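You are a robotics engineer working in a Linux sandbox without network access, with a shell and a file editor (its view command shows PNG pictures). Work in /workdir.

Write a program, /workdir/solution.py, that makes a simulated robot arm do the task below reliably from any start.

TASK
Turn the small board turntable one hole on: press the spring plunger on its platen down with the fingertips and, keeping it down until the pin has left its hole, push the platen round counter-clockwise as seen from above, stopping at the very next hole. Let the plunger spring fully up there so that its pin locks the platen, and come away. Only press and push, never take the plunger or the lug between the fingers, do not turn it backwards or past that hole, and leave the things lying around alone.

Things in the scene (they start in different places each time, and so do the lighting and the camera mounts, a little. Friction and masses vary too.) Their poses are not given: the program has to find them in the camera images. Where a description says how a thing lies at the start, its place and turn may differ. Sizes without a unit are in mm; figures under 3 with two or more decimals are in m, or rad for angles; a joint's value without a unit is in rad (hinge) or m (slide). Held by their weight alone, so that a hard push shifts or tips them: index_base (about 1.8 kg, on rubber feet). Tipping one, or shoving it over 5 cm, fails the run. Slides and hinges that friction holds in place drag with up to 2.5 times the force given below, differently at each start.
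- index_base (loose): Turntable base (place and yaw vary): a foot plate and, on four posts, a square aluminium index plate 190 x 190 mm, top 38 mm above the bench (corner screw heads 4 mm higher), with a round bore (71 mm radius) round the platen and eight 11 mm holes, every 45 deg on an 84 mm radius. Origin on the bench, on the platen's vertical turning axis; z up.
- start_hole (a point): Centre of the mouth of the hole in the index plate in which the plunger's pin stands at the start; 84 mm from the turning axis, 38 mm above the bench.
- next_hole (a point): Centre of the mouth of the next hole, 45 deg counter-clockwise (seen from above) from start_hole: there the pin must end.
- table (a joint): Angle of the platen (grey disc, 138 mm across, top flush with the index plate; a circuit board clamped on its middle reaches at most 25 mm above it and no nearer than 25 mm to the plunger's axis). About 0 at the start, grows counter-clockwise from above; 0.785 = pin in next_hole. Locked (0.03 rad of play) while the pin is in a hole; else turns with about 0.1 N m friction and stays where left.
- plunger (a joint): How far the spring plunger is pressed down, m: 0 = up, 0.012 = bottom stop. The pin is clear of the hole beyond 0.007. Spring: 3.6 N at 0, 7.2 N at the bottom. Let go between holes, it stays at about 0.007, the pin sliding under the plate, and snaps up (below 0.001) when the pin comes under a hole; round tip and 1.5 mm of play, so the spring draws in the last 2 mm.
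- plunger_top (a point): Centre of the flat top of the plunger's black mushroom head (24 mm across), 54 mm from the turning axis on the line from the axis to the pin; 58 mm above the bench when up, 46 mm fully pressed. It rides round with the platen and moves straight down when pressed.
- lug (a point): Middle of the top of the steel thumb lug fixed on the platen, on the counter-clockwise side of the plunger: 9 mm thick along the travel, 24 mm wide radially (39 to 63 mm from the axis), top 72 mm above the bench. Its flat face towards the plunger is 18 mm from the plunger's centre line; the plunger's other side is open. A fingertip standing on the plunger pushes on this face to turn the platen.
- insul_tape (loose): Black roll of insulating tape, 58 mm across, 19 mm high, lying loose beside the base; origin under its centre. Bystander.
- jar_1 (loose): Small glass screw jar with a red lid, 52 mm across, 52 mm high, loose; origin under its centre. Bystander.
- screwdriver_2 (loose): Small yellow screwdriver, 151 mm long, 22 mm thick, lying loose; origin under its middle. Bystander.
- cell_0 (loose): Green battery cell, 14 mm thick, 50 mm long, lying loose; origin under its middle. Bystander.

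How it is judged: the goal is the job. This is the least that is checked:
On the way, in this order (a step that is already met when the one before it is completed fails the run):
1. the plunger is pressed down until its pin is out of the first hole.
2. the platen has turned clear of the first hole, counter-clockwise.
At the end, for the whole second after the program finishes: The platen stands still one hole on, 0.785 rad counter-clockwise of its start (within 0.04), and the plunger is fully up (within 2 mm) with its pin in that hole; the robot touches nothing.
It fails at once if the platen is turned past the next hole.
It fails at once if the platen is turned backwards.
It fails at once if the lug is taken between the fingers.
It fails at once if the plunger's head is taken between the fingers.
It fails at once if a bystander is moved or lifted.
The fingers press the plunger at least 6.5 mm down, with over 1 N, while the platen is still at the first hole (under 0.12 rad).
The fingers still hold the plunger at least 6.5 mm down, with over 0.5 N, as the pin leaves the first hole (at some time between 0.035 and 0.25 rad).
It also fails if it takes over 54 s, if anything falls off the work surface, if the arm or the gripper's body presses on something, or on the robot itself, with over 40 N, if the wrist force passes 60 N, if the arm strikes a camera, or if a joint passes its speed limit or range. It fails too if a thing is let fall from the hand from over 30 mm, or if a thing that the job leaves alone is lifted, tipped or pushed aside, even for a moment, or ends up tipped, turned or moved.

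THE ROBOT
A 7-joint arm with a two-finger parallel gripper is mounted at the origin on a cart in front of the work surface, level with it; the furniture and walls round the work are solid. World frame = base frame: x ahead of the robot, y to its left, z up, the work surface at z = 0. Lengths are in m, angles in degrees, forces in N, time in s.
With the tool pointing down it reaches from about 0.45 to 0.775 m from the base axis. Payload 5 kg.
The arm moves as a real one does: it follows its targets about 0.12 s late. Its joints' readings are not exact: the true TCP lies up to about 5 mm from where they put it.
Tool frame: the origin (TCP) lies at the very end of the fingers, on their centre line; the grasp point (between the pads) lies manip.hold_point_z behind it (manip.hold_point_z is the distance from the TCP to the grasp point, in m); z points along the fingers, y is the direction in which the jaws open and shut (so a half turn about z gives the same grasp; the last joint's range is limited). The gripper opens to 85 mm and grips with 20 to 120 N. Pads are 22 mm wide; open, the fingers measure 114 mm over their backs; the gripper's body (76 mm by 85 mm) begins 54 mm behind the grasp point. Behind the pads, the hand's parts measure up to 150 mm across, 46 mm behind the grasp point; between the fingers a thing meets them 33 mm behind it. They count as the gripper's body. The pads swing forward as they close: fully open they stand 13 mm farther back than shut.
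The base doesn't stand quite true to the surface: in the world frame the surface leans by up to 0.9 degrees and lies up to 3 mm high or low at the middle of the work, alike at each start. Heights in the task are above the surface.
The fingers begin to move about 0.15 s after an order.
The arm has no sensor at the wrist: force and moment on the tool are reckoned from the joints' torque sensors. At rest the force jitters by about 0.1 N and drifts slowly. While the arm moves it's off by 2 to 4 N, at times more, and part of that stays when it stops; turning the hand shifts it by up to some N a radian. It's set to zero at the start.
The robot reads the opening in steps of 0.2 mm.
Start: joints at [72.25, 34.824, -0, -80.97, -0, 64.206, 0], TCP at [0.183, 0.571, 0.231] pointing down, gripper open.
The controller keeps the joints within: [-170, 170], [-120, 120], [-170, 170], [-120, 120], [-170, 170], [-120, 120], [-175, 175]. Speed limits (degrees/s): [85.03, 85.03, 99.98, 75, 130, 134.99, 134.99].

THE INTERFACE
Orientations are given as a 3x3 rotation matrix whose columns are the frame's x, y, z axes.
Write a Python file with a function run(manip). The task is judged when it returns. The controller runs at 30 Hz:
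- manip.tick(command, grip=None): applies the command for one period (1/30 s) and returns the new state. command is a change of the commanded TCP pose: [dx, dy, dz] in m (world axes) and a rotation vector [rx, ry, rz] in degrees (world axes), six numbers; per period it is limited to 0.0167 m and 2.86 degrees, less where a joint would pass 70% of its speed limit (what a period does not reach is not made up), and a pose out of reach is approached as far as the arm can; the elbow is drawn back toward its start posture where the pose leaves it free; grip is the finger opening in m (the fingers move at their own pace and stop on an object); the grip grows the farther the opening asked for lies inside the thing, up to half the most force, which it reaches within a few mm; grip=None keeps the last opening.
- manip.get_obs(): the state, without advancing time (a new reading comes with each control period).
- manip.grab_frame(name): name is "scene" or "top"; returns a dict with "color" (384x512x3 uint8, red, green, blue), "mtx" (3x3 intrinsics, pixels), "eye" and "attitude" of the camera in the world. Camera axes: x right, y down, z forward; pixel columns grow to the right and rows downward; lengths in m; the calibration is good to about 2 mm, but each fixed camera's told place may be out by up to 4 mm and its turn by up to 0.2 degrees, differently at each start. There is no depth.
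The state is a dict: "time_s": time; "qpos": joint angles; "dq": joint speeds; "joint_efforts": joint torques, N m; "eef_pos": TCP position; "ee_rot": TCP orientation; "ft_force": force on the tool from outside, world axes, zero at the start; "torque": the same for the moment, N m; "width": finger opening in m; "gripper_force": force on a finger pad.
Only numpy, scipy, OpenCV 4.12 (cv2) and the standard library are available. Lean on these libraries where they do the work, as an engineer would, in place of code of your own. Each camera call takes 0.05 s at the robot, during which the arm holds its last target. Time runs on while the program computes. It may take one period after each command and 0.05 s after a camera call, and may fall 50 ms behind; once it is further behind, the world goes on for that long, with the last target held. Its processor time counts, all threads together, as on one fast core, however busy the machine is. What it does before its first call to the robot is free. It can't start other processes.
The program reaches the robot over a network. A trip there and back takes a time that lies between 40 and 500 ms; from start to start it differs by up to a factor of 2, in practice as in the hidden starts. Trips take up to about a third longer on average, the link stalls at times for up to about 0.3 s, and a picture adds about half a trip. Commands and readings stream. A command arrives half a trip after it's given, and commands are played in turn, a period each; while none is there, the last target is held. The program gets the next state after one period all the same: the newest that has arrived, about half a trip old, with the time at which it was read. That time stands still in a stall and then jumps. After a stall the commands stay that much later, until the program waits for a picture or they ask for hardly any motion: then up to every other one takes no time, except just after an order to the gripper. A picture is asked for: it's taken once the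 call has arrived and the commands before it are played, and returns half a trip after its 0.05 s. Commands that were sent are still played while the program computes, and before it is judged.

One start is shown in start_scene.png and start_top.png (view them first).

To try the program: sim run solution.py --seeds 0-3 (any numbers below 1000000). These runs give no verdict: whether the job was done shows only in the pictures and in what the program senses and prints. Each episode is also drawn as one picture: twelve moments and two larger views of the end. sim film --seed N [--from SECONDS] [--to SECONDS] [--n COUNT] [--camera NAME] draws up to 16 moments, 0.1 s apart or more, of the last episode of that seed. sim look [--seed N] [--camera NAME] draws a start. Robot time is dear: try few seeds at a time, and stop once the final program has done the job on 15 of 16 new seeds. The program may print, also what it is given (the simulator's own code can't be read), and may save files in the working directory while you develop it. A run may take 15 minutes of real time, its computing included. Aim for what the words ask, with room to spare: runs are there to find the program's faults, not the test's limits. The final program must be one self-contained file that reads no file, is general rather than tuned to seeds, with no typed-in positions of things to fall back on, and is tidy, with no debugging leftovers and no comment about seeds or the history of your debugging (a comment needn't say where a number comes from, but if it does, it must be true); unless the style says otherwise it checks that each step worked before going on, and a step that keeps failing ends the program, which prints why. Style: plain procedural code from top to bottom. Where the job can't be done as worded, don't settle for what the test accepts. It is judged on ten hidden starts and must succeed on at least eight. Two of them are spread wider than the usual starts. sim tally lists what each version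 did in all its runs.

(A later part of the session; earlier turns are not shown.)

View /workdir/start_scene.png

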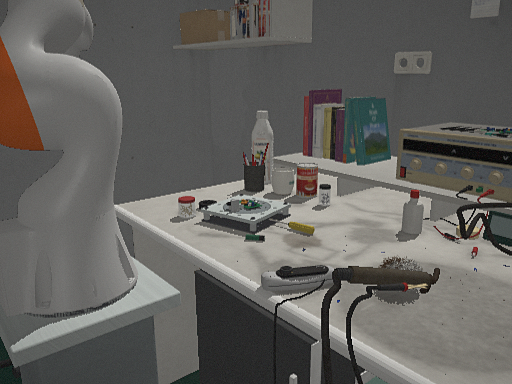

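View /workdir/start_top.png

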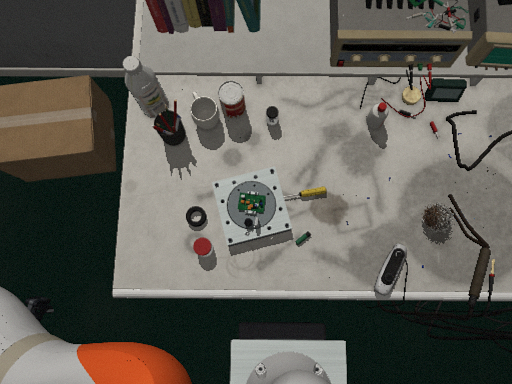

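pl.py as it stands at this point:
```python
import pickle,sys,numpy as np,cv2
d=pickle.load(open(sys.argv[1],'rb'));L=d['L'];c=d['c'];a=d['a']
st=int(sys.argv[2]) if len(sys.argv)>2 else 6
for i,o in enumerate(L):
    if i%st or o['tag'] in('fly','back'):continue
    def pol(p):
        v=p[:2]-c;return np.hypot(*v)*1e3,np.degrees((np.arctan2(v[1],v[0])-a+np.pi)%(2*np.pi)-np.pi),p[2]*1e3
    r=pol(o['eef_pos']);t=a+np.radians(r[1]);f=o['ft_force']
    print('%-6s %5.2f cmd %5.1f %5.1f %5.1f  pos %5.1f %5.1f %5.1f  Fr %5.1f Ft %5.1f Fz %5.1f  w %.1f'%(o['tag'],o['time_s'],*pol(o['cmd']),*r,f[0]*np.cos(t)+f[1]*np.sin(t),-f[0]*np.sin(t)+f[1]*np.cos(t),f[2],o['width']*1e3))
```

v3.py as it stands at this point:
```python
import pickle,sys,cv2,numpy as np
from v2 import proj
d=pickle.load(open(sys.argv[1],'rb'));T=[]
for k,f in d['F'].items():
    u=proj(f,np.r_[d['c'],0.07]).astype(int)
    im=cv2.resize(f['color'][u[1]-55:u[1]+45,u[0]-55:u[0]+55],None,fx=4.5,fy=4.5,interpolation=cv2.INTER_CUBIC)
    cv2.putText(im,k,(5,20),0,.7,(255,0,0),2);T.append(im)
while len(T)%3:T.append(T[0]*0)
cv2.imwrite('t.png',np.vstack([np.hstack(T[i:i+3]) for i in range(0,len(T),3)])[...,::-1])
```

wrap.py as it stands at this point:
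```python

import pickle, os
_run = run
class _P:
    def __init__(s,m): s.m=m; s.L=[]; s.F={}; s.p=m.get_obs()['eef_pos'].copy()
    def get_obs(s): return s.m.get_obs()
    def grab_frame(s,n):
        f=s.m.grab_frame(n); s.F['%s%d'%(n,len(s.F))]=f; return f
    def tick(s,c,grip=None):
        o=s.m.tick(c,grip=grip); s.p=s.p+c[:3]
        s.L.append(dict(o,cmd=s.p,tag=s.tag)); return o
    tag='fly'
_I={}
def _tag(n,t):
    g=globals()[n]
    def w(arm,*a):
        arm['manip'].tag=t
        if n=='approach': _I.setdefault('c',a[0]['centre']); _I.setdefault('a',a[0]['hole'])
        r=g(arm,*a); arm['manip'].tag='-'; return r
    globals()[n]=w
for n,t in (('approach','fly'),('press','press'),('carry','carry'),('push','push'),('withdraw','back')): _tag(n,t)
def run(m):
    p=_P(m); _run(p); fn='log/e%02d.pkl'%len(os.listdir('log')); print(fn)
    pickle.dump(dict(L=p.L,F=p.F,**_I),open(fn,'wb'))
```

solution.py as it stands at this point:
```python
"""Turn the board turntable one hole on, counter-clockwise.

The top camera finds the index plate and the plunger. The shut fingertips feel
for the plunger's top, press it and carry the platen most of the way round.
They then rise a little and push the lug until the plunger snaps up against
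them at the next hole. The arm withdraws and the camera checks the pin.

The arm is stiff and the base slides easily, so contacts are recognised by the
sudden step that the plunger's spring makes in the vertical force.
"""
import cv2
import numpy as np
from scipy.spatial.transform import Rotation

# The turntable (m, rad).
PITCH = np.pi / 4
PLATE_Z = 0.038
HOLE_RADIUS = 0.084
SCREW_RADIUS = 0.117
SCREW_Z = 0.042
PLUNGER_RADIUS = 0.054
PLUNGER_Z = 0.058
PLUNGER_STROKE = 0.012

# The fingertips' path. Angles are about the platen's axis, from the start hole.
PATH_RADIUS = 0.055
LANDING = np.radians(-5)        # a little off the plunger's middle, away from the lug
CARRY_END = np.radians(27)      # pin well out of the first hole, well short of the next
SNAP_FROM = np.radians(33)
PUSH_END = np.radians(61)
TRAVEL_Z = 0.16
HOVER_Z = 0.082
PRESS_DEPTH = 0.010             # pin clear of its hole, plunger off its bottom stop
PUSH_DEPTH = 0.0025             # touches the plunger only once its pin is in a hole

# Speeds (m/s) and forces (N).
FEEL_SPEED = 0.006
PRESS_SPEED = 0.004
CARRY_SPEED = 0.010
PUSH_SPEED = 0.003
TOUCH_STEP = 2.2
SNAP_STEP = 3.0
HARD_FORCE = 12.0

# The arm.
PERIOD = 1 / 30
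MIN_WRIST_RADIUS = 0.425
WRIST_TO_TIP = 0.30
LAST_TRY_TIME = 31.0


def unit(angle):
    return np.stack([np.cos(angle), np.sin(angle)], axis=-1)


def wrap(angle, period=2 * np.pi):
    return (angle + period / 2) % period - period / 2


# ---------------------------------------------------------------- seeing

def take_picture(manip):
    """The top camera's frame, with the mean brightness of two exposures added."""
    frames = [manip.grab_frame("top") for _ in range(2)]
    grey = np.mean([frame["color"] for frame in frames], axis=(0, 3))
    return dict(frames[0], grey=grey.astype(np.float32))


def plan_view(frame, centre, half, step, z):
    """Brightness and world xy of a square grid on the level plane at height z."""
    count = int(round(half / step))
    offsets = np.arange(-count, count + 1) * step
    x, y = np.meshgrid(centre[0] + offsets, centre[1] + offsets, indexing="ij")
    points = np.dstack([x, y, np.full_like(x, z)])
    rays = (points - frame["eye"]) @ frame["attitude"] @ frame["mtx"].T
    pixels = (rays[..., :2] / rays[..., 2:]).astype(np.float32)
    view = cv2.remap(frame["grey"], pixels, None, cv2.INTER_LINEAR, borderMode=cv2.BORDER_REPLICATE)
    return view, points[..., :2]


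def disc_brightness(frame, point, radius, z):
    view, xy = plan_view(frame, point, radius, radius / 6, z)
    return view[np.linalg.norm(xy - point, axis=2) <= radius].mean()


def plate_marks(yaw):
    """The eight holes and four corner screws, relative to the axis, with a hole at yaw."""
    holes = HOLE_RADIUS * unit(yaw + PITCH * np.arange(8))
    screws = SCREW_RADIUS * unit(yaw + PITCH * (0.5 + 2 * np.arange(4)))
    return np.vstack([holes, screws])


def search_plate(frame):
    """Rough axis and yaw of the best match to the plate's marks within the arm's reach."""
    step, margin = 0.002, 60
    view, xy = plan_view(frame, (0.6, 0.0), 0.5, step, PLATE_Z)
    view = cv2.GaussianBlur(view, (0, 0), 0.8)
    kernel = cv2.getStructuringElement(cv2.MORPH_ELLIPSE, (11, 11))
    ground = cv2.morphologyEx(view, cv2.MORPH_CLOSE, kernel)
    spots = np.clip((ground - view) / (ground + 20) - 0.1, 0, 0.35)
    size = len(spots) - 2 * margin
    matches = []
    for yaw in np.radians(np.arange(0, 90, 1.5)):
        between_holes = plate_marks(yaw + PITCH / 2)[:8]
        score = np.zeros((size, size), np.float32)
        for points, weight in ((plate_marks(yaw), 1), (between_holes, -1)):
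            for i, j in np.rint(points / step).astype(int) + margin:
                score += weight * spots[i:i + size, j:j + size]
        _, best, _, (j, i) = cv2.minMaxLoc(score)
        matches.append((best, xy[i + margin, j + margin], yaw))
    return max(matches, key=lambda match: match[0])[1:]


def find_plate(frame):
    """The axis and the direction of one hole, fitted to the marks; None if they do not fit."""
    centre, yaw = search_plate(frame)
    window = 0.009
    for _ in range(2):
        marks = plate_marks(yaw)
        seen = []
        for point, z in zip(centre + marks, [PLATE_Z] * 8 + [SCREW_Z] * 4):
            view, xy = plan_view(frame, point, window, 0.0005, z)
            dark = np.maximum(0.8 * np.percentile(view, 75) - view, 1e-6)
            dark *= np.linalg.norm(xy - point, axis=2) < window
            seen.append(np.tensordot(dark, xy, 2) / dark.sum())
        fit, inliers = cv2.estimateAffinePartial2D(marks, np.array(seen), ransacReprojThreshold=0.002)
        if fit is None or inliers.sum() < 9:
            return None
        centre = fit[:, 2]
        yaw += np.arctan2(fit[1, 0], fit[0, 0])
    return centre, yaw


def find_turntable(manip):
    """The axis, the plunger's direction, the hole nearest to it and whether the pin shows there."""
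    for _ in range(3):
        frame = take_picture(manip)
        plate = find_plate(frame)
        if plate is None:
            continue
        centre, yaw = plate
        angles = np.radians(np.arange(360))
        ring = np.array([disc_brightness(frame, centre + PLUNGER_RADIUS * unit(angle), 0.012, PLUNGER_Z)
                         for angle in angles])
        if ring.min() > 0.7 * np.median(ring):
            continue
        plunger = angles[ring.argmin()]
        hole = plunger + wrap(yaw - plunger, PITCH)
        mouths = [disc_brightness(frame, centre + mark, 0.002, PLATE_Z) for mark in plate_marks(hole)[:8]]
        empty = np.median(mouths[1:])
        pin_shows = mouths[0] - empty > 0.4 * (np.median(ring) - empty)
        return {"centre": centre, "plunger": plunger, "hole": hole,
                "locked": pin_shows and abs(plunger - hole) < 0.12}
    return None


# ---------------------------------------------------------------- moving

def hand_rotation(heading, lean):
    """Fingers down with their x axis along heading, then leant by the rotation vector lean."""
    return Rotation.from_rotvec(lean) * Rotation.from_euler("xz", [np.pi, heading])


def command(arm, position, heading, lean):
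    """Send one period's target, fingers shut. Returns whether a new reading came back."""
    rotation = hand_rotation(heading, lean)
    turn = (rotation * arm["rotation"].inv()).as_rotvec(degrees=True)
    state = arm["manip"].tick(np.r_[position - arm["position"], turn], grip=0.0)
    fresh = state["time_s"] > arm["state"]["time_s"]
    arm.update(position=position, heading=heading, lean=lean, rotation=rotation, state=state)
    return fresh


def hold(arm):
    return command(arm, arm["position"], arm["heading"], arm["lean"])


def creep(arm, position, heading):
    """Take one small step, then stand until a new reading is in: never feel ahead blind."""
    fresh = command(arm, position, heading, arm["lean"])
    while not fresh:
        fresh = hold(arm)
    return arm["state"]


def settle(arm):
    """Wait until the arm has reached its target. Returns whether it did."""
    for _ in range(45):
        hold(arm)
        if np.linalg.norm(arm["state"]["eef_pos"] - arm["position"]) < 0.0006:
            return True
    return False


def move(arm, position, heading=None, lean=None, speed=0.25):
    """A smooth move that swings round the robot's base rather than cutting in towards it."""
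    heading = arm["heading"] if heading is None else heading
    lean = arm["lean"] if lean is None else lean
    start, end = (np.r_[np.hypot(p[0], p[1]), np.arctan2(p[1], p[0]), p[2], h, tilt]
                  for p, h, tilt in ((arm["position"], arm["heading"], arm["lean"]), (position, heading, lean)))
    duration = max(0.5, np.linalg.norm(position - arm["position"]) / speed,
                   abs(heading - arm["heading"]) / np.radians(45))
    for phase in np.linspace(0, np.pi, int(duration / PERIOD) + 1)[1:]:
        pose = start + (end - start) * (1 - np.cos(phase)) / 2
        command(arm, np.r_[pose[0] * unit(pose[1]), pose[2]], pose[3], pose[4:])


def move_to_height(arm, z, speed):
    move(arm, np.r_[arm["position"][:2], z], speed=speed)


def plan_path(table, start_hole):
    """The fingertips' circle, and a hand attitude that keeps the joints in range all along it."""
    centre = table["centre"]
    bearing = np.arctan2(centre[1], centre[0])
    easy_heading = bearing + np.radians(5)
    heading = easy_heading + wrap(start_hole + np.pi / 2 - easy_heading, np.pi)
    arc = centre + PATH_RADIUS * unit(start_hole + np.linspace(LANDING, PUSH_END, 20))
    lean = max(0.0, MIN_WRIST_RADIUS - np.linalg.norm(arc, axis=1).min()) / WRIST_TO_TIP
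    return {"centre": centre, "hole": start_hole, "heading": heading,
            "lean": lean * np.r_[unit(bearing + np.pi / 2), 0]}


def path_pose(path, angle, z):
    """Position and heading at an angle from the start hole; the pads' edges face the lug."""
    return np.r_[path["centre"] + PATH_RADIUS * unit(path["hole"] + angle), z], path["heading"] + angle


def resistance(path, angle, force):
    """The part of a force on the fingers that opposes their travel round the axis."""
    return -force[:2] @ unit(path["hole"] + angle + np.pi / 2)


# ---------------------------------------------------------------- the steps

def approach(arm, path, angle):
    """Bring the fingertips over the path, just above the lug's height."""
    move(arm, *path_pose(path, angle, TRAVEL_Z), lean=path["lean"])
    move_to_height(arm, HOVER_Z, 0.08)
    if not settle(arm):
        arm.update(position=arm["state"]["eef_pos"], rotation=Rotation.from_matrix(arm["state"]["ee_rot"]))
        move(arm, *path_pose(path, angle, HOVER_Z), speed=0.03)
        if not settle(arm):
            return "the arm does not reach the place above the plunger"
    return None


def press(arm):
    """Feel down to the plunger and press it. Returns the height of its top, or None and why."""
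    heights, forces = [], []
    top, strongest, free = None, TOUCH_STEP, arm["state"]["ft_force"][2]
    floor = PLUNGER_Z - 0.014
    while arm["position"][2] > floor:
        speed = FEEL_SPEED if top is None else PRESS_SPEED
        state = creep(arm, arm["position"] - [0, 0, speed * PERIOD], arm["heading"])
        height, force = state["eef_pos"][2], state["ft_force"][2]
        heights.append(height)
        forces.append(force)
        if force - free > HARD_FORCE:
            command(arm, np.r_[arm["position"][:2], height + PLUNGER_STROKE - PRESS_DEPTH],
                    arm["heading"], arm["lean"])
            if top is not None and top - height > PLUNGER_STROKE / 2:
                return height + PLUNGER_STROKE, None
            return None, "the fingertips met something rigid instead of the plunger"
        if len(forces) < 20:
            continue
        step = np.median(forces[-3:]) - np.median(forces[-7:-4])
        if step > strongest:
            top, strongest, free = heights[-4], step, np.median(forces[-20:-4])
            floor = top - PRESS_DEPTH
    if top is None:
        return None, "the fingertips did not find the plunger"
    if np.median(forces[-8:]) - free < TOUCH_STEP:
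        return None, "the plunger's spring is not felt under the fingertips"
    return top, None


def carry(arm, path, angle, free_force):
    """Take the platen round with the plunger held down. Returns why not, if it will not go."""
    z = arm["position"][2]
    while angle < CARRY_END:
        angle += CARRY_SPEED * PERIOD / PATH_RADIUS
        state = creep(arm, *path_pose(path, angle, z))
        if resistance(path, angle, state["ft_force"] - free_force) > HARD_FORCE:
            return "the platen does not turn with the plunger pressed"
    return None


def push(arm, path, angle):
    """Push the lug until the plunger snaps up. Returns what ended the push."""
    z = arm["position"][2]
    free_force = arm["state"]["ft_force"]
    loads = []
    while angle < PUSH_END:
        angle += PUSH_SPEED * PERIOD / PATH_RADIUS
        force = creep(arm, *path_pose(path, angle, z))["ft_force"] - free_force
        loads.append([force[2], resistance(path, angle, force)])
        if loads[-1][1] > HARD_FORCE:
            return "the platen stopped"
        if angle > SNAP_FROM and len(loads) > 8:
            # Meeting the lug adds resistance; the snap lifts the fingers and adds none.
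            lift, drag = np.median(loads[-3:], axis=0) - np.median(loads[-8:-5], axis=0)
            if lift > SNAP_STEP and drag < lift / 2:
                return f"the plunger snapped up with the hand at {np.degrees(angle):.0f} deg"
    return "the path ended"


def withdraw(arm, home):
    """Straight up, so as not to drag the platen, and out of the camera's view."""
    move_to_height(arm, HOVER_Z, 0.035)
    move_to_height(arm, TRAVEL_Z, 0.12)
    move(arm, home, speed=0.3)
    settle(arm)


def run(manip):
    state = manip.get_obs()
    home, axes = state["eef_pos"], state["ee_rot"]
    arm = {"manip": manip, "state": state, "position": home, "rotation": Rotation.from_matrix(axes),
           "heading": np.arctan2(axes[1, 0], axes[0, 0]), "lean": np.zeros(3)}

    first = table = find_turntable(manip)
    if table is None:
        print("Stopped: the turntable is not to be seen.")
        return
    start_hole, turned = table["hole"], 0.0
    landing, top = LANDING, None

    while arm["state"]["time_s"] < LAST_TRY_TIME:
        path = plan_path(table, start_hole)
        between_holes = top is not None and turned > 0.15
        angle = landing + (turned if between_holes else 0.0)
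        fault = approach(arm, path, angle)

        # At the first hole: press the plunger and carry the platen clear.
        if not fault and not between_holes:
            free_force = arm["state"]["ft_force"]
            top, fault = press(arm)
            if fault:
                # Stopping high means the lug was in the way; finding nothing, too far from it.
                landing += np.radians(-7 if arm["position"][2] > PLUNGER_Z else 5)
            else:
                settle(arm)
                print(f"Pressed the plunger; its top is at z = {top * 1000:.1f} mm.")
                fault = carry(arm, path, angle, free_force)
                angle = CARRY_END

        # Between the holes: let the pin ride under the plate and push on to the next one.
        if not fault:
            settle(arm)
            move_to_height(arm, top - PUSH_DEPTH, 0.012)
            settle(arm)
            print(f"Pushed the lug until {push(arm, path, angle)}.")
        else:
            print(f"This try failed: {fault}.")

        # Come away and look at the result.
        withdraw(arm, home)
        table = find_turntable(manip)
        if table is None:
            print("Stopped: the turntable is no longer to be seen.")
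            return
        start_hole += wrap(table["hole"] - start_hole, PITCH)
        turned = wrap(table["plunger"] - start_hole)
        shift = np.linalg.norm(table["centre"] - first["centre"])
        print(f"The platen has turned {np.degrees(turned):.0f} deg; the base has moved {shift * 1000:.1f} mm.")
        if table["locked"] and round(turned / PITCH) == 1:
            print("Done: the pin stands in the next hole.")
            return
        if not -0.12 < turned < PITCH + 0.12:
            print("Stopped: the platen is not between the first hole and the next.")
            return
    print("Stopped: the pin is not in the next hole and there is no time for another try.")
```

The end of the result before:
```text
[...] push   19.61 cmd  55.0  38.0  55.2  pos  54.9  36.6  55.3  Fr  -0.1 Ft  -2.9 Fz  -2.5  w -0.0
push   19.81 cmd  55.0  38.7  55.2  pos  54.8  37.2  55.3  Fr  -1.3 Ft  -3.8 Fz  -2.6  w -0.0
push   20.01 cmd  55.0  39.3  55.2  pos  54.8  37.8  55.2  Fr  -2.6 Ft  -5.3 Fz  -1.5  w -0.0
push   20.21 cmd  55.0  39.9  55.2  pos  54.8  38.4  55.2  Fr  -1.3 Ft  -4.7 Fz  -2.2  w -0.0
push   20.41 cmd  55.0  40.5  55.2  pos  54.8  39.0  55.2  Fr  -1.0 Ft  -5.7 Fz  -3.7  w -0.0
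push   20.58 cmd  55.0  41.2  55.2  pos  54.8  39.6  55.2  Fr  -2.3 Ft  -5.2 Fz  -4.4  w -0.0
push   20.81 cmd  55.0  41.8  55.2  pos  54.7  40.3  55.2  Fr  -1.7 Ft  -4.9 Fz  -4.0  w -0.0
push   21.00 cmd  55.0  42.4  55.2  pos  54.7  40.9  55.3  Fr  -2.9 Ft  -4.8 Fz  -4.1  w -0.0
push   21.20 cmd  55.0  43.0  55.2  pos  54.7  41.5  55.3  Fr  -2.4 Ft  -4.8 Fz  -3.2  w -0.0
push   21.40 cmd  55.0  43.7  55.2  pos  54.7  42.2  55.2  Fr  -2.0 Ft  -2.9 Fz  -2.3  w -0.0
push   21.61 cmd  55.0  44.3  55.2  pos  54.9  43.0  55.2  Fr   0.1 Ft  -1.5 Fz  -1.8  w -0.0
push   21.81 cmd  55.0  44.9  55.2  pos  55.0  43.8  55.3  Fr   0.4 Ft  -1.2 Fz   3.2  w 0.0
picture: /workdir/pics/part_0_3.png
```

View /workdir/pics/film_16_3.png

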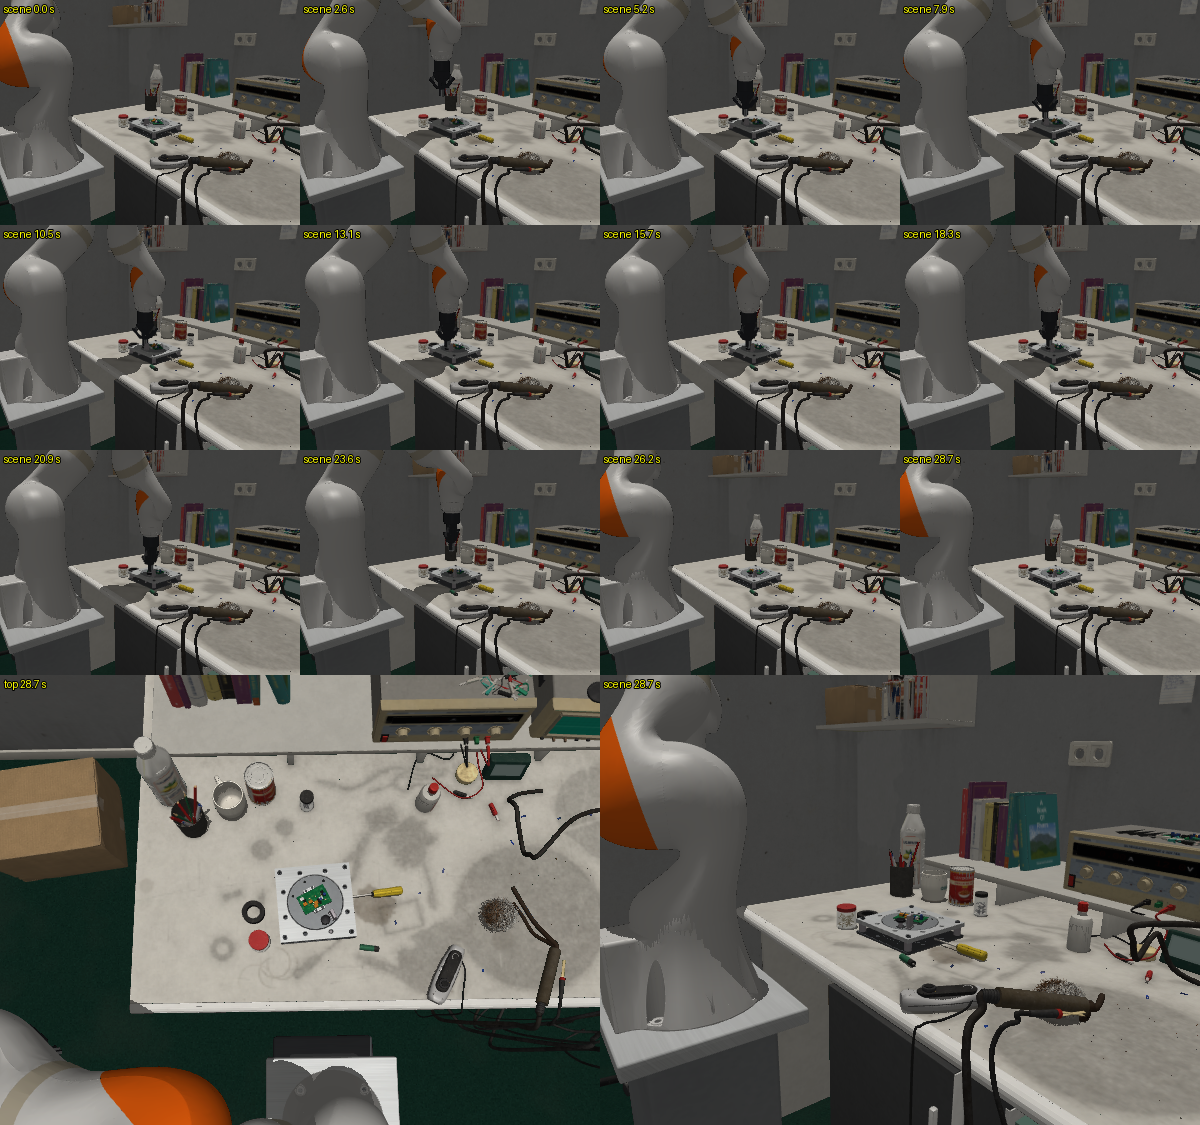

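```bash
cd /workdir; python3 - <<'E'
s=open('solution.py').read()
def rep(a,b):
    global s
    assert s.count(a)==1,a
    s=s.replace(a,b)
rep("TOUCH_STEP = 2.2\n","TOUCH_STEP = 1.7\nSPRING_FORCE = 3.0              # the least that a pressed plunger must push back with\n")
rep("LAST_TRY_TIME = 31.0","LAST_TRY_TIME = 33.0")
rep("< 0.0006:","< 0.001:")
rep('''        pin_shows = mouths[0] - empty > 0.4 * (np.median(ring) - empty)
        return {"centre": centre, "plunger": plunger, "hole": hole,
                "locked": pin_shows and abs(plunger - hole) < 0.12}
''','''        pin_shows = mouths[0] - empty > 0.4 * (np.median(ring) - empty)
        return {"centre": centre, "plunger": plunger, "hole": hole, "pin_shows": pin_shows}
''')
i=s.index("def press(arm)");j=s.index("def carry(")
s=s[:i]+'''def press(arm):
    """Feel down to the plunger and press it. Returns the height of its top, or None and why."""
    heights, forces = [], []
    top, strongest, free = None, TOUCH_STEP, arm["state"]["ft_force"][2]
    while top is not None or arm["position"][2] > LOWEST_TOP:
        speed = FEEL_SPEED if top is None else PRESS_SPEED
        state = creep(arm, arm["position"] - [0, 0, speed * PERIOD], arm["heading"])
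        height, force = state["eef_pos"][2], state["ft_force"][2]
        heights.append(height)
        forces.append(force)

        if force - free > HARD_FORCE:
            command(arm, np.r_[arm["position"][:2], height + PLUNGER_STROKE - PRESS_DEPTH],
                    arm["heading"], arm["lean"])
            if height < PLUNGER_Z and np.median(forces[-20:]) - free > SPRING_FORCE:
                return height + PLUNGER_STROKE, None    # that was the plunger's bottom stop
            return None, "the fingertips met something rigid instead of the plunger"

        # The sharpest rise in the force so far marks the plunger's top.
        if len(forces) >= 20:
            step = np.median(forces[-3:]) - np.median(forces[-7:-4])
            if step > strongest:
                top, strongest, free = heights[-4], step, np.median(forces[-20:-4])

        if top is not None and arm["position"][2] <= top - PRESS_DEPTH:
            if np.median(forces[-8:]) - free > SPRING_FORCE:
                return top, None
            top, strongest = None, TOUCH_STEP           # no spring behind it: feel on
    return None, "the fingertips did not find the plunger"


def lower(arm, z):
    """Go down beside the lug to height z. Returns why not, if something is in the way."""
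    free = arm["state"]["ft_force"][2]
    while arm["position"][2] > z:
        state = creep(arm, arm["position"] - [0, 0, FEEL_SPEED * PERIOD], arm["heading"])
        if state["ft_force"][2] - free > HARD_FORCE:
            command(arm, state["eef_pos"] + [0, 0, 0.002], arm["heading"], arm["lean"])
            return "the fingertips met something on the way down to the lug"
    return None


'''+s[j:]
rep("HOVER_Z = 0.082\n","HOVER_Z = 0.082\nLOWEST_TOP = 0.045              # the plunger is not felt for below this\n")
rep('"""Push the lug until the plunger snaps up. Returns what ended the push."""','"""Push the lug until the plunger snaps up. Returns why not, if the snap is not felt."""')
rep('return "the platen stopped"','return "the platen stopped before the plunger was felt to snap up"')
rep('''                return f"the plunger snapped up with the hand at {np.degrees(angle):.0f} deg"
    return "the path ended"''','''                print(f"The plunger snapped up with the hand {np.degrees(angle):.0f} deg round.")
                return None
    return "the plunger was not felt to snap up"''')
i=s.index("        # At the first hole: press")
s=s[:i]+'''        # At the first hole: press the plunger and carry the platen clear.
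        if not fault and not between_holes:
            free_force = arm["state"]["ft_force"]
            top, fault = press(arm)
            if fault:
                # Stopping high means the lug was in the way; finding nothing, too far from it.
                landing += np.radians(-7 if arm["position"][2] > PLUNGER_Z else 5)
            else:
                print(f"Pressed the plunger; its top is at z = {top * 1000:.1f} mm.")
                settle(arm)
                fault = carry(arm, path, angle, free_force)
                angle = CARRY_END

        # Between the holes: let the pin ride under the plate and push on to the next one.
        if not fault:
            settle(arm)
            if between_holes:
                fault = lower(arm, top - PUSH_DEPTH)
            else:
                move_to_height(arm, top - PUSH_DEPTH, 0.012)
        if not fault:
            settle(arm)
            fault = push(arm, path, angle)
        if fault:
            print(f"Coming away because {fault}.")

        # Come away and look at the result.
        withdraw(arm, home)
        table = find_turntable(manip)
        if table is None:
            print("Stopped: the turntable is no longer to be seen.")
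            return
        start_hole += wrap(table["hole"] - start_hole, PITCH)
        turned = wrap(table["plunger"] - start_hole)
        shift = np.linalg.norm(table["centre"] - first["centre"])
        print(f"The platen has turned {np.degrees(turned):.0f} deg; the base has moved {shift * 1000:.1f} mm.")
        off_hole = abs(turned - PITCH)
        if table["pin_shows"] and off_hole < 0.12:
            print("Done: the pin is seen in the next hole.")
            return
        if not fault and off_hole < 0.04:
            print("Done: the plunger snapped up at the next hole, though its pin does not show.")
            return
        if not -0.12 < turned < PITCH + 0.12:
            print("Stopped: the platen is not between the first hole and the next.")
            return
    print("Stopped: the pin is not in the next hole and there is no time for another try.")
'''
open('solution.py','w').write(s)
E
sed -i "s/fn='log\/e%02d.pkl'%len(os.listdir('log'))/fn='log\/f%d.pkl'%int(_I['c'][0]*1e5)/" wrap.py
# A: false snap once -> retry ; B: lean forced + 6 mm radial error ; C: lands on the lug
(cat solution.py; cat <<'E'
_push=push
def push(arm,path,angle):
    global push, PUSH_END
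    e=PUSH_END; PUSH_END=np.radians(40); _push(arm,path,angle); PUSH_END=e; push=_push
E
cat wrap.py) > devA.py
(cat solution.py; cat <<'E'
MIN_WRIST_RADIUS=0.475
_pp=plan_path
def plan_path(t,h):
    p=_pp(dict(t,centre=t['centre']-0.005*unit(h)),h); print(np.degrees(p['lean'])); return p
E
cat wrap.py) > devB.py
(cat solution.py; echo "LANDING=np.radians(10)"; cat wrap.py) > devC.py
sim run devA.py --seeds 5; sim run devB.py --seeds 9;  sim run devC.py --seeds 6; python3 an.py log/f*.pkl
```

```text
seed 5: ran (41.63 s, 0.17 s of it while the program computed)
  peaks (forces smoothed over 0.04 s; joint_speed as a share of its limit): {'wrist_N': 7.04, 'joint_speed': 0.58}
  printed:
    Pressed the plunger; its top is at z = 58.9 mm.
    The platen has turned 35 deg; the base has moved 0.1 mm.
    The plunger snapped up with the hand 49 deg round.
    The platen has turned 44 deg; the base has moved 0.1 mm.
    Done: the pin is seen in the next hole.
    log/f48908.pkl
seed 5 drawn, picture: /workdir/pics/film_17_5.png
1 run
seed 9: ran (27.77 s, 0.12 s of it while the program computed)
  peaks (forces smoothed over 0.04 s; joint_speed as a share of its limit): {'wrist_N': 7.86, 'joint_speed': 0.53}
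  printed:
    [0. 0. 0.]
    Pressed the plunger; its top is at z = 56.9 mm.
    The plunger snapped up with the hand 43 deg round.
    The platen has turned 44 deg; the base has moved 0.0 mm.
    Done: the pin is seen in the next hole.
    log/f65933.pkl
seed 9 drawn, picture: /workdir/pics/film_18_9.png
1 run
seed 6: ran (38.19 s, 0.21 s of it while the program computed)
  peaks (forces smoothed over 0.04 s; joint_speed as a share of its limit): {'wrist_N': 43.05, 'joint_speed': 0.56}
  printed:
    Coming away because the fingertips met something rigid instead of the plunger.
    The platen has turned 1 deg; the base has moved 0.0 mm.
    Pressed the plunger; its top is at z = 57.5 mm.
    The plunger snapped up with the hand 46 deg round.
    The platen has turned 44 deg; the base has moved 0.1 mm.
    Done: the pin is seen in the next hole.
    log/f57385.pkl
seed 6 drawn, picture: /workdir/pics/film_19_6.png
1 run
log/f48908.pkl touch 3.5 noise 1.3 pressed 7.3 depth 9.4-10.0 | carry res 6.8 | push res 5.0 snap 0.1 (full 1.4) drag 4.9 noise 2.1 over 1.0mm res after 5.4| t 39.7 q4 -114 q7 -90..0
log/f57385.pkl touch 9.5 noise 3.6 pressed 6.0 depth 22.7-23.5 | carry res 5.0 | push res 7.6 snap 5.8 (full 6.2) drag -1.5 noise 2.0 over 0.6mm res after 5.9| t 36.0 q4 -101 q7 -102..3
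log/f65933.pkl touch 3.4 noise 1.7 pressed 6.6 depth 9.3-10.0 | carry res 4.5 | push res 7.0 snap 4.3 (full 5.2) drag -3.2 noise 1.7 over 0.9mm res after 4.6| t 25.8 q4 -85 q7 -127..0
```

```bash
cd /workdir; sim run devB.py --seeds 5; python3 an.py log/f49*.pkl;  sim run solution.py --seeds 100-105 | grep -v drawn
```

```text
seed 5: ran (25.65 s, 0.17 s of it while the program computed)
  peaks (forces smoothed over 0.04 s; joint_speed as a share of its limit): {'wrist_N': 7.91, 'joint_speed': 0.55}
  printed:
    [-1.00621925  4.09171641  0.        ]
    Pressed the plunger; its top is at z = 58.8 mm.
    The plunger snapped up with the hand 46 deg round.
    The platen has turned 44 deg; the base has moved 0.1 mm.
    Done: the pin is seen in the next hole.
    log/f49323.pkl
seed 5 drawn, picture: /workdir/pics/film_20_5.png
1 run
log/f49323.pkl touch 3.6 noise 1.2 pressed 7.1 depth 9.3-10.0 | carry res 7.7 | push res 6.5 snap 3.4 (full 4.1) drag -4.6 noise 2.2 over 0.9mm res after 2.6| t 23.8 q4 -109 q7 -86..0
seed 100: ran (25.25 s, 0.08 s of it while the program computed)
  peaks (forces smoothed over 0.04 s; joint_speed as a share of its limit): {'wrist_N': 8.59, 'joint_speed': 0.56}
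  printed:
    Pressed the plunger; its top is at z = 58.2 mm.
    The plunger snapped up with the hand 45 deg round.
    The platen has turned 45 deg; the base has moved 1.7 mm.
    Done: the pin is seen in the next hole.
seed 101: ran (27.83 s, 0.07 s of it while the program computed)
  peaks (forces smoothed over 0.04 s; joint_speed as a share of its limit): {'wrist_N': 7.1, 'joint_speed': 0.57}
  printed:
    Pressed the plunger; its top is at z = 58.3 mm.
    The plunger snapped up with the hand 48 deg round.
    The platen has turned 44 deg; the base has moved 0.1 mm.
    Done: the pin is seen in the next hole.
seed 102: ran (29.71 s, 0.13 s of it while the program computed)
  peaks (forces smoothed over 0.04 s; joint_speed as a share of its limit): {'wrist_N': 9.23, 'joint_speed': 0.57}
  printed:
    Pressed the plunger; its top is at z = 57.7 mm.
    The plunger snapped up with the hand 50 deg round.
    The platen has turned 45 deg; the base has moved 0.1 mm.
    Done: the pin is seen in the next hole.
seed 103: ran (33.37 s, 0.13 s of it while the program computed)
  peaks (forces smoothed over 0.04 s; joint_speed as a share of its limit): {'wrist_N': 9.34, 'joint_speed': 0.58}
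  printed:
    Pressed the plunger; its top is at z = 56.9 mm.
    The plunger snapped up with the hand 54 deg round.
    The platen has turned 44 deg; the base has moved 0.1 mm.
    Done: the pin is seen in the next hole.
seed 104: ran (25.97 s, 0.05 s of it while the program computed)
  peaks (forces smoothed over 0.04 s; joint_speed as a share of its limit): {'wrist_N': 7.59, 'joint_speed': 0.57}
  printed:
    Pressed the plunger; its top is at z = 59.1 mm.
    The plunger snapped up with the hand 49 deg round.
    The platen has turned 44 deg; the base has moved 0.1 mm.
    Done: the pin is seen in the next hole.
seed 105: ran (30.51 s, 0.11 s of it while the program computed)
  peaks (forces smoothed over 0.04 s; joint_speed as a share of its limit): {'wrist_N': 9.32, 'joint_speed': 0.56}
  printed:
    Pressed the plunger; its top is at z = 58.2 mm.
    The plunger snapped up with the hand 53 deg round.
    The platen has turned 45 deg; the base has moved 0.1 mm.
    Done: the pin is seen in the next hole.
6 run
```

```bash
cd /workdir; cat solution.py wrap.py > dev.py; sim run dev.py --seeds 100 | tee o.txt; f=$(grep -o 'log/f.*pkl' o.txt); python3 pl.py $f 6 | awk '$1!="press"'; python3 v3.py $f; python3 - <<'E'
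import pickle,glob,numpy as np
for fn in sorted(glob.glob('log/*.pkl')):
    d=pickle.load(open(fn,'rb'));L=d['L'];c=d['c']
    if 'e00' in fn: continue
    def ang(o): v=o['eef_pos'][:2]-c;return np.arctan2(v[1],v[0])
    def res(o): t=ang(o);return -(o['ft_force'][:2]@[-np.sin(t),np.cos(t)])
    i0=max(i for i,o in enumerate(L) if o['tag']=='push'); i1=i0
    while L[i1-1]['tag']=='push': i1-=1
    U=[o for p,o in zip(L[i1-1:i0+4],L[i1:i0+5]) if o['time_s']>p['time_s']]
    l=np.array([[o['ft_force'][2],res(o)] for o in U])
    s=np.array([np.median(l[i-2:i+1],0)-np.median(l[i-7:i-4],0) for i in range(8,len(l))])
    print(fn,*['| w=%.1f sig %.1f noise %.1f'%(w,(s[-9:,0]-w*s[-9:,1]).max(),(s[25:-20,0]-w*s[25:-20,1]).max()) for w in (0,.3,.5,1)])
E
```

View /workdir/t.png

```text
seed 100: ran (25.55 s, 0.14 s of it while the program computed)
  peaks (forces smoothed over 0.04 s; joint_speed as a share of its limit): {'wrist_N': 8.63, 'joint_speed': 0.56}
  printed:
    Pressed the plunger; its top is at z = 58.1 mm.
    The plunger snapped up with the hand 45 deg round.
    The platen has turned 45 deg; the base has moved 1.7 mm.
    Done: the pin is seen in the next hole.
    log/f55243.pkl
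seed 100 drawn, picture: /workdir/pics/film_27_100.png
1 run
carry  10.14 cmd  55.0  -4.3  48.1  pos  55.0  -5.0  48.8  Fr   2.2 Ft   2.6 Fz   7.5  w 0.0
carry  10.32 cmd  55.0  -2.2  48.1  pos  55.0  -4.8  48.2  Fr   3.6 Ft  -0.5 Fz   7.8  w 0.0
carry  10.54 cmd  55.0  -0.1  48.1  pos  55.0  -3.1  48.3  Fr   1.9 Ft  -4.3 Fz   8.4  w 0.0
carry  10.74 cmd  55.0   1.9  48.1  pos  54.9  -1.1  48.3  Fr   0.0 Ft  -4.0 Fz   7.6  w -0.0
carry  10.94 cmd  55.0   4.0  48.1  pos  54.8   0.9  48.4  Fr   1.5 Ft  -4.3 Fz   7.5  w -0.0
carry  11.14 cmd  55.0   6.1  48.1  pos  54.7   3.0  48.4  Fr   0.5 Ft  -6.0 Fz   7.1  w -0.0
carry  11.33 cmd  55.0   8.2  48.1  pos  54.6   5.0  48.4  Fr  -2.3 Ft  -6.8 Fz   6.1  w -0.0
carry  11.53 cmd  55.0  10.3  48.1  pos  54.5   7.0  48.4  Fr  -3.3 Ft  -7.4 Fz   7.1  w -0.0
carry  11.73 cmd  55.0  12.4  48.1  pos  54.5   9.1  48.4  Fr  -3.6 Ft  -6.3 Fz   5.0  w -0.0
carry  11.94 cmd  55.0  14.4  48.1  pos  54.4  11.2  48.5  Fr  -4.7 Ft  -5.8 Fz   6.3  w -0.0
carry  12.14 cmd  55.0  16.5  48.1  pos  54.4  13.4  48.4  Fr  -3.9 Ft  -2.8 Fz   6.4  w -0.0
carry  12.34 cmd  55.0  18.6  48.1  pos  54.4  15.5  48.4  Fr  -3.8 Ft  -4.4 Fz   7.2  w -0.0
carry  12.54 cmd  55.0  20.7  48.1  pos  54.4  17.6  48.4  Fr  -3.7 Ft  -4.8 Fz   6.7  w -0.0
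carry  12.73 cmd  55.0  22.8  48.1  pos  54.4  19.5  48.4  Fr  -4.6 Ft  -6.3 Fz   6.7  w -0.0
carry  12.93 cmd  55.0  24.9  48.1  pos  54.4  21.7  48.4  Fr  -2.5 Ft  -6.2 Fz   6.9  w -0.0
carry  13.14 cmd  55.0  26.9  48.1  pos  54.4  23.8  48.4  Fr  -4.0 Ft  -4.8 Fz   8.8  w -0.0
-      13.34 cmd  55.0  27.3  48.1  pos  54.4  25.9  48.4  Fr  -3.8 Ft  -5.6 Fz   6.6  w -0.0
-      13.54 cmd  55.0  27.3  48.6  pos  54.3  26.7  48.4  Fr  -2.6 Ft  -4.4 Fz   7.2  w -0.0
-      13.74 cmd  55.0  27.3  51.8  pos  54.4  26.7  48.7  Fr  -3.0 Ft  -4.5 Fz   6.9  w -0.0
-      13.94 cmd  55.0  27.3  55.1  pos  54.5  26.8  51.4  Fr  -3.9 Ft  -3.2 Fz   5.8  w -0.0
-      14.09 cmd  55.0  27.3  55.6  pos  55.0  27.3  53.8  Fr  -0.4 Ft  -0.9 Fz   0.1  w 0.0
push   14.34 cmd  55.0  27.4  55.6  pos  55.0  27.3  55.6  Fr   1.1 Ft   0.3 Fz   0.1  w 0.0
push   14.53 cmd  55.0  28.0  55.6  pos  55.0  27.2  55.6  Fr   0.8 Ft   0.6 Fz   0.5  w 0.0
push   14.74 cmd  55.0  28.7  55.6  pos  55.0  27.9  55.6  Fr   1.1 Ft  -0.2 Fz   0.4  w 0.0
push   14.94 cmd  55.0  29.3  55.6  pos  55.0  28.5  55.6  Fr   2.2 Ft   0.1 Fz   0.3  w 0.0
push   15.14 cmd  55.0  29.9  55.6  pos  55.0  29.1  55.6  Fr   1.8 Ft  -0.4 Fz  -0.3  w 0.0
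push   15.33 cmd  55.0  30.5  55.6  pos  55.0  29.7  55.6  Fr   1.5 Ft  -0.8 Fz  -0.7  w 0.0
push   15.54 cmd  55.0  31.2  55.6  pos  55.1  30.4  55.6  Fr   0.8 Ft  -1.0 Fz   1.0  w 0.0
push   15.74 cmd  55.0  31.8  55.6  pos  55.0  31.0  55.6  Fr   0.7 Ft  -1.1 Fz   1.8  w 0.0
push   15.94 cmd  55.0  32.4  55.6  pos  55.0  31.6  55.6  Fr  -0.3 Ft  -2.5 Fz   1.4  w 0.0
push   16.14 cmd  55.0  33.0  55.6  pos  55.0  32.2  55.6  Fr  -0.1 Ft  -1.6 Fz   1.2  w 0.0
push   16.34 cmd  55.0  33.7  55.6  pos  55.0  32.9  55.6  Fr  -0.1 Ft  -2.5 Fz   1.6  w 0.0
push   16.53 cmd  55.0  34.3  55.6  pos  55.1  33.3  55.6  Fr  -0.4 Ft  -5.9 Fz   1.7  w 0.0
push   16.74 cmd  55.0  34.9  55.6  pos  55.0  33.8  55.6  Fr  -1.2 Ft  -7.5 Fz   0.2  w 0.0
push   16.82 cmd  55.0  35.3  55.6  pos  55.0  34.0  55.6  Fr  -0.5 Ft  -8.0 Fz   0.6  w 0.0
push   17.14 cmd  55.0  35.9  55.6  pos  55.0  34.8  55.6  Fr  -1.4 Ft  -7.6 Fz  -0.4  w 0.0
push   17.34 cmd  55.0  36.5  55.6  pos  54.9  35.2  55.6  Fr  -1.9 Ft  -8.4 Fz  -0.7  w 0.0
push   17.54 cmd  55.0  37.1  55.6  pos  54.9  35.7  55.6  Fr  -2.2 Ft  -8.3 Fz  -1.5  w -0.0
push   17.74 cmd  55.0  37.7  55.6  pos  54.9  36.4  55.6  Fr  -1.7 Ft  -6.9 Fz  -1.5  w -0.0
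push   17.93 cmd  55.0  38.4  55.6  pos  54.9  37.0  55.6  Fr  -2.3 Ft  -6.8 Fz  -1.4  w -0.0
push   18.12 cmd  55.0  39.0  55.6  pos  54.9  37.6  55.6  Fr  -1.3 Ft  -6.8 Fz  -0.7  w -0.0
push   18.34 cmd  55.0  39.6  55.6  pos  54.9  38.2  55.6  Fr  -0.9 Ft  -7.0 Fz  -1.5  w -0.0
push   18.53 cmd  55.0  40.2  55.6  pos  54.9  38.9  55.6  Fr  -0.5 Ft  -6.3 Fz  -0.8  w -0.0
push   18.74 cmd  55.0  40.9  55.6  pos  54.9  39.5  55.6  Fr   0.1 Ft  -6.9 Fz  -1.2  w -0.0
push   18.94 cmd  55.0  41.5  55.6  pos  54.9  40.1  55.6  Fr  -0.5 Ft  -6.4 Fz  -1.9  w -0.0
push   19.14 cmd  55.0  42.1  55.6  pos  54.9  40.8  55.6  Fr  -1.3 Ft  -7.0 Fz  -1.9  w -0.0
push   19.33 cmd  55.0  42.7  55.6  pos  54.9  41.4  55.6  Fr  -1.8 Ft  -7.5 Fz  -2.6  w -0.0
push   19.54 cmd  55.0  43.4  55.6  pos  54.9  42.0  55.6  Fr  -1.5 Ft  -7.2 Fz  -1.6  w -0.0
push   19.74 cmd  55.0  44.0  55.6  pos  54.9  42.7  55.6  Fr  -2.4 Ft  -8.4 Fz  -1.4  w -0.0
push   19.94 cmd  55.0  44.6  55.6  pos  54.8  43.4  55.6  Fr  -3.2 Ft  -6.4 Fz  -0.8  w -0.0
push   20.14 cmd  55.0  45.2  55.6  pos  55.0  44.2  55.6  Fr   0.3 Ft  -2.7 Fz   1.4  w -0.0
log/e01.pkl | w=0.0 sig 5.1 noise 1.0 | w=0.3 sig 5.2 noise 1.2 | w=0.5 sig 5.4 noise 1.5 | w=1.0 sig 5.9 noise 2.3
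log/e02.pkl | w=0.0 sig 4.5 noise 1.6 | w=0.3 sig 5.1 noise 1.9 | w=0.5 sig 5.6 noise 2.1 | w=1.0 sig 6.9 noise 2.8
log/e03.pkl | w=0.0 sig 5.5 noise 1.4 | w=0.3 sig 6.1 noise 1.1 | w=0.5 sig 6.5 noise 0.9 | w=1.0 sig 7.6 noise 1.4
log/f48908.pkl | w=0.0 sig 1.3 noise 1.5 | w=0.3 sig 1.1 noise 1.8 | w=0.5 sig 0.9 noise 2.1 | w=1.0 sig 0.5 noise 2.7
log/f49323.pkl | w=0.0 sig 3.9 noise 1.7 | w=0.3 sig 5.2 noise 2.0 | w=0.5 sig 6.0 noise 2.3 | w=1.0 sig 8.0 noise 2.9
log/f55243.pkl | w=0.0 sig 5.5 noise 1.9 | w=0.3 sig 6.4 noise 2.1 | w=0.5 sig 7.1 noise 2.2 | w=1.0 sig 8.9 noise 2.6
log/f57385.pkl | w=0.0 sig 5.8 noise 2.0 | w=0.3 sig 6.3 noise 2.1 | w=0.5 sig 6.6 noise 2.2 | w=1.0 sig 7.3 noise 2.5
log/f65933.pkl | w=0.0 sig 4.5 noise 1.7 | w=0.3 sig 5.3 noise 1.6 | w=0.5 sig 5.9 noise 1.6 | w=1.0 sig 7.5 noise 1.6
```

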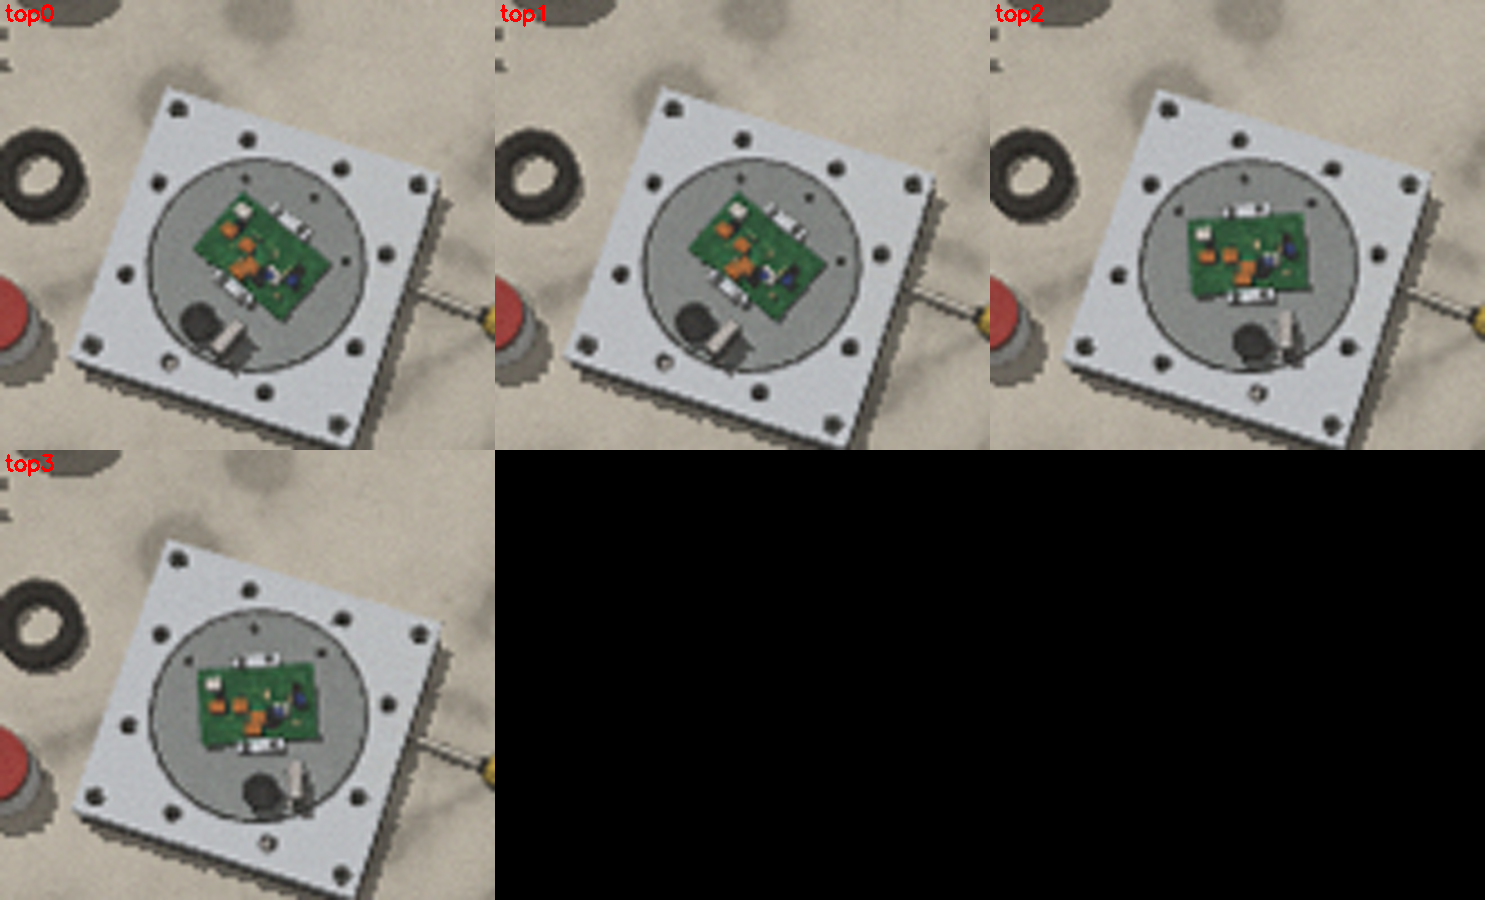

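```bash
cd /workdir; python3 - <<'E'
s=open('solution.py').read()
def rep(a,b):
    global s
    assert s.count(a)==1,a
    s=s.replace(a,b)
rep("SNAP_STEP = 3.0","SNAP_STEP = 3.7")
rep("PATH_RADIUS = 0.055","PATH_RADIUS = 0.0565            # a little outside the plunger: more leverage on the lug")
rep("# Meeting the lug adds resistance; the snap lifts the fingers and adds none.","# At the snap the plunger lifts the fingers and the lug's resistance falls away.")
rep("if lift > SNAP_STEP and drag < lift / 2:","if lift > TOUCH_STEP and lift - drag / 2 > SNAP_STEP:")
open('solution.py','w').write(s)
E
sim run solution.py --seeds 200-207 | grep -v drawn
```

```text
seed 200: ran (28.78 s, 0.11 s of it while the program computed)
  peaks (forces smoothed over 0.04 s; joint_speed as a share of its limit): {'wrist_N': 8.47, 'joint_speed': 0.54}
  printed:
    Pressed the plunger; its top is at z = 56.7 mm.
    The plunger snapped up with the hand 45 deg round.
    The platen has turned 44 deg; the base has moved 0.0 mm.
    Done: the pin is seen in the next hole.
seed 201: ran (30.03 s, 0.1 s of it while the program computed)
  peaks (forces smoothed over 0.04 s; joint_speed as a share of its limit): {'wrist_N': 6.67, 'joint_speed': 0.55}
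  printed:
    Pressed the plunger; its top is at z = 57.0 mm.
    The plunger snapped up with the hand 49 deg round.
    The platen has turned 44 deg; the base has moved 0.1 mm.
    Done: the pin is seen in the next hole.
seed 202: ran (29.67 s, 0.12 s of it while the program computed)
  peaks (forces smoothed over 0.04 s; joint_speed as a share of its limit): {'wrist_N': 8.28, 'joint_speed': 0.57}
  printed:
    Pressed the plunger; its top is at z = 56.8 mm.
    The plunger snapped up with the hand 46 deg round.
    The platen has turned 44 deg; the base has moved 0.2 mm.
    Done: the pin is seen in the next hole.
seed 203: ran (32.65 s, 0.05 s of it while the program computed)
  peaks (forces smoothed over 0.04 s; joint_speed as a share of its limit): {'wrist_N': 9.29, 'joint_speed': 0.54}
  printed:
    Pressed the plunger; its top is at z = 56.1 mm.
    The plunger snapped up with the hand 53 deg round.
    The platen has turned 44 deg; the base has moved 0.1 mm.
    Done: the pin is seen in the next hole.
seed 204: ran (27.41 s, 0.14 s of it while the program computed)
  peaks (forces smoothed over 0.04 s; joint_speed as a share of its limit): {'wrist_N': 7.25, 'joint_speed': 0.54}
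  printed:
    Pressed the plunger; its top is at z = 57.7 mm.
    The plunger snapped up with the hand 46 deg round.
    The platen has turned 44 deg; the base has moved 0.1 mm.
    Done: the pin is seen in the next hole.
seed 205: ran (28.65 s, 0.07 s of it while the program computed)
  peaks (forces smoothed over 0.04 s; joint_speed as a share of its limit): {'wrist_N': 6.47, 'joint_speed': 0.57}
  printed:
    Pressed the plunger; its top is at z = 57.6 mm.
    The plunger snapped up with the hand 48 deg round.
    The platen has turned 44 deg; the base has moved 0.0 mm.
    Done: the pin is seen in the next hole.
seed 206: ran (28.32 s, 0.05 s of it while the program computed)
  peaks (forces smoothed over 0.04 s; joint_speed as a share of its limit): {'wrist_N': 7.79, 'joint_speed': 0.58}
  printed:
    Pressed the plunger; its top is at z = 57.5 mm.
    The plunger snapped up with the hand 46 deg round.
    The platen has turned 45 deg; the base has moved 0.1 mm.
    Done: the pin is seen in the next hole.
seed 207: ran (33.45 s, 0.07 s of it while the program computed)
  peaks (forces smoothed over 0.04 s; joint_speed as a share of its limit): {'wrist_N': 10.74, 'joint_speed': 0.57}
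  printed:
    Pressed the plunger; its top is at z = 57.5 mm.
    Coming away because the plunger was not felt to snap up.
    The platen has turned 47 deg; the base has moved 7.6 mm.
    Done: the pin is seen in the next hole.
8 run
```

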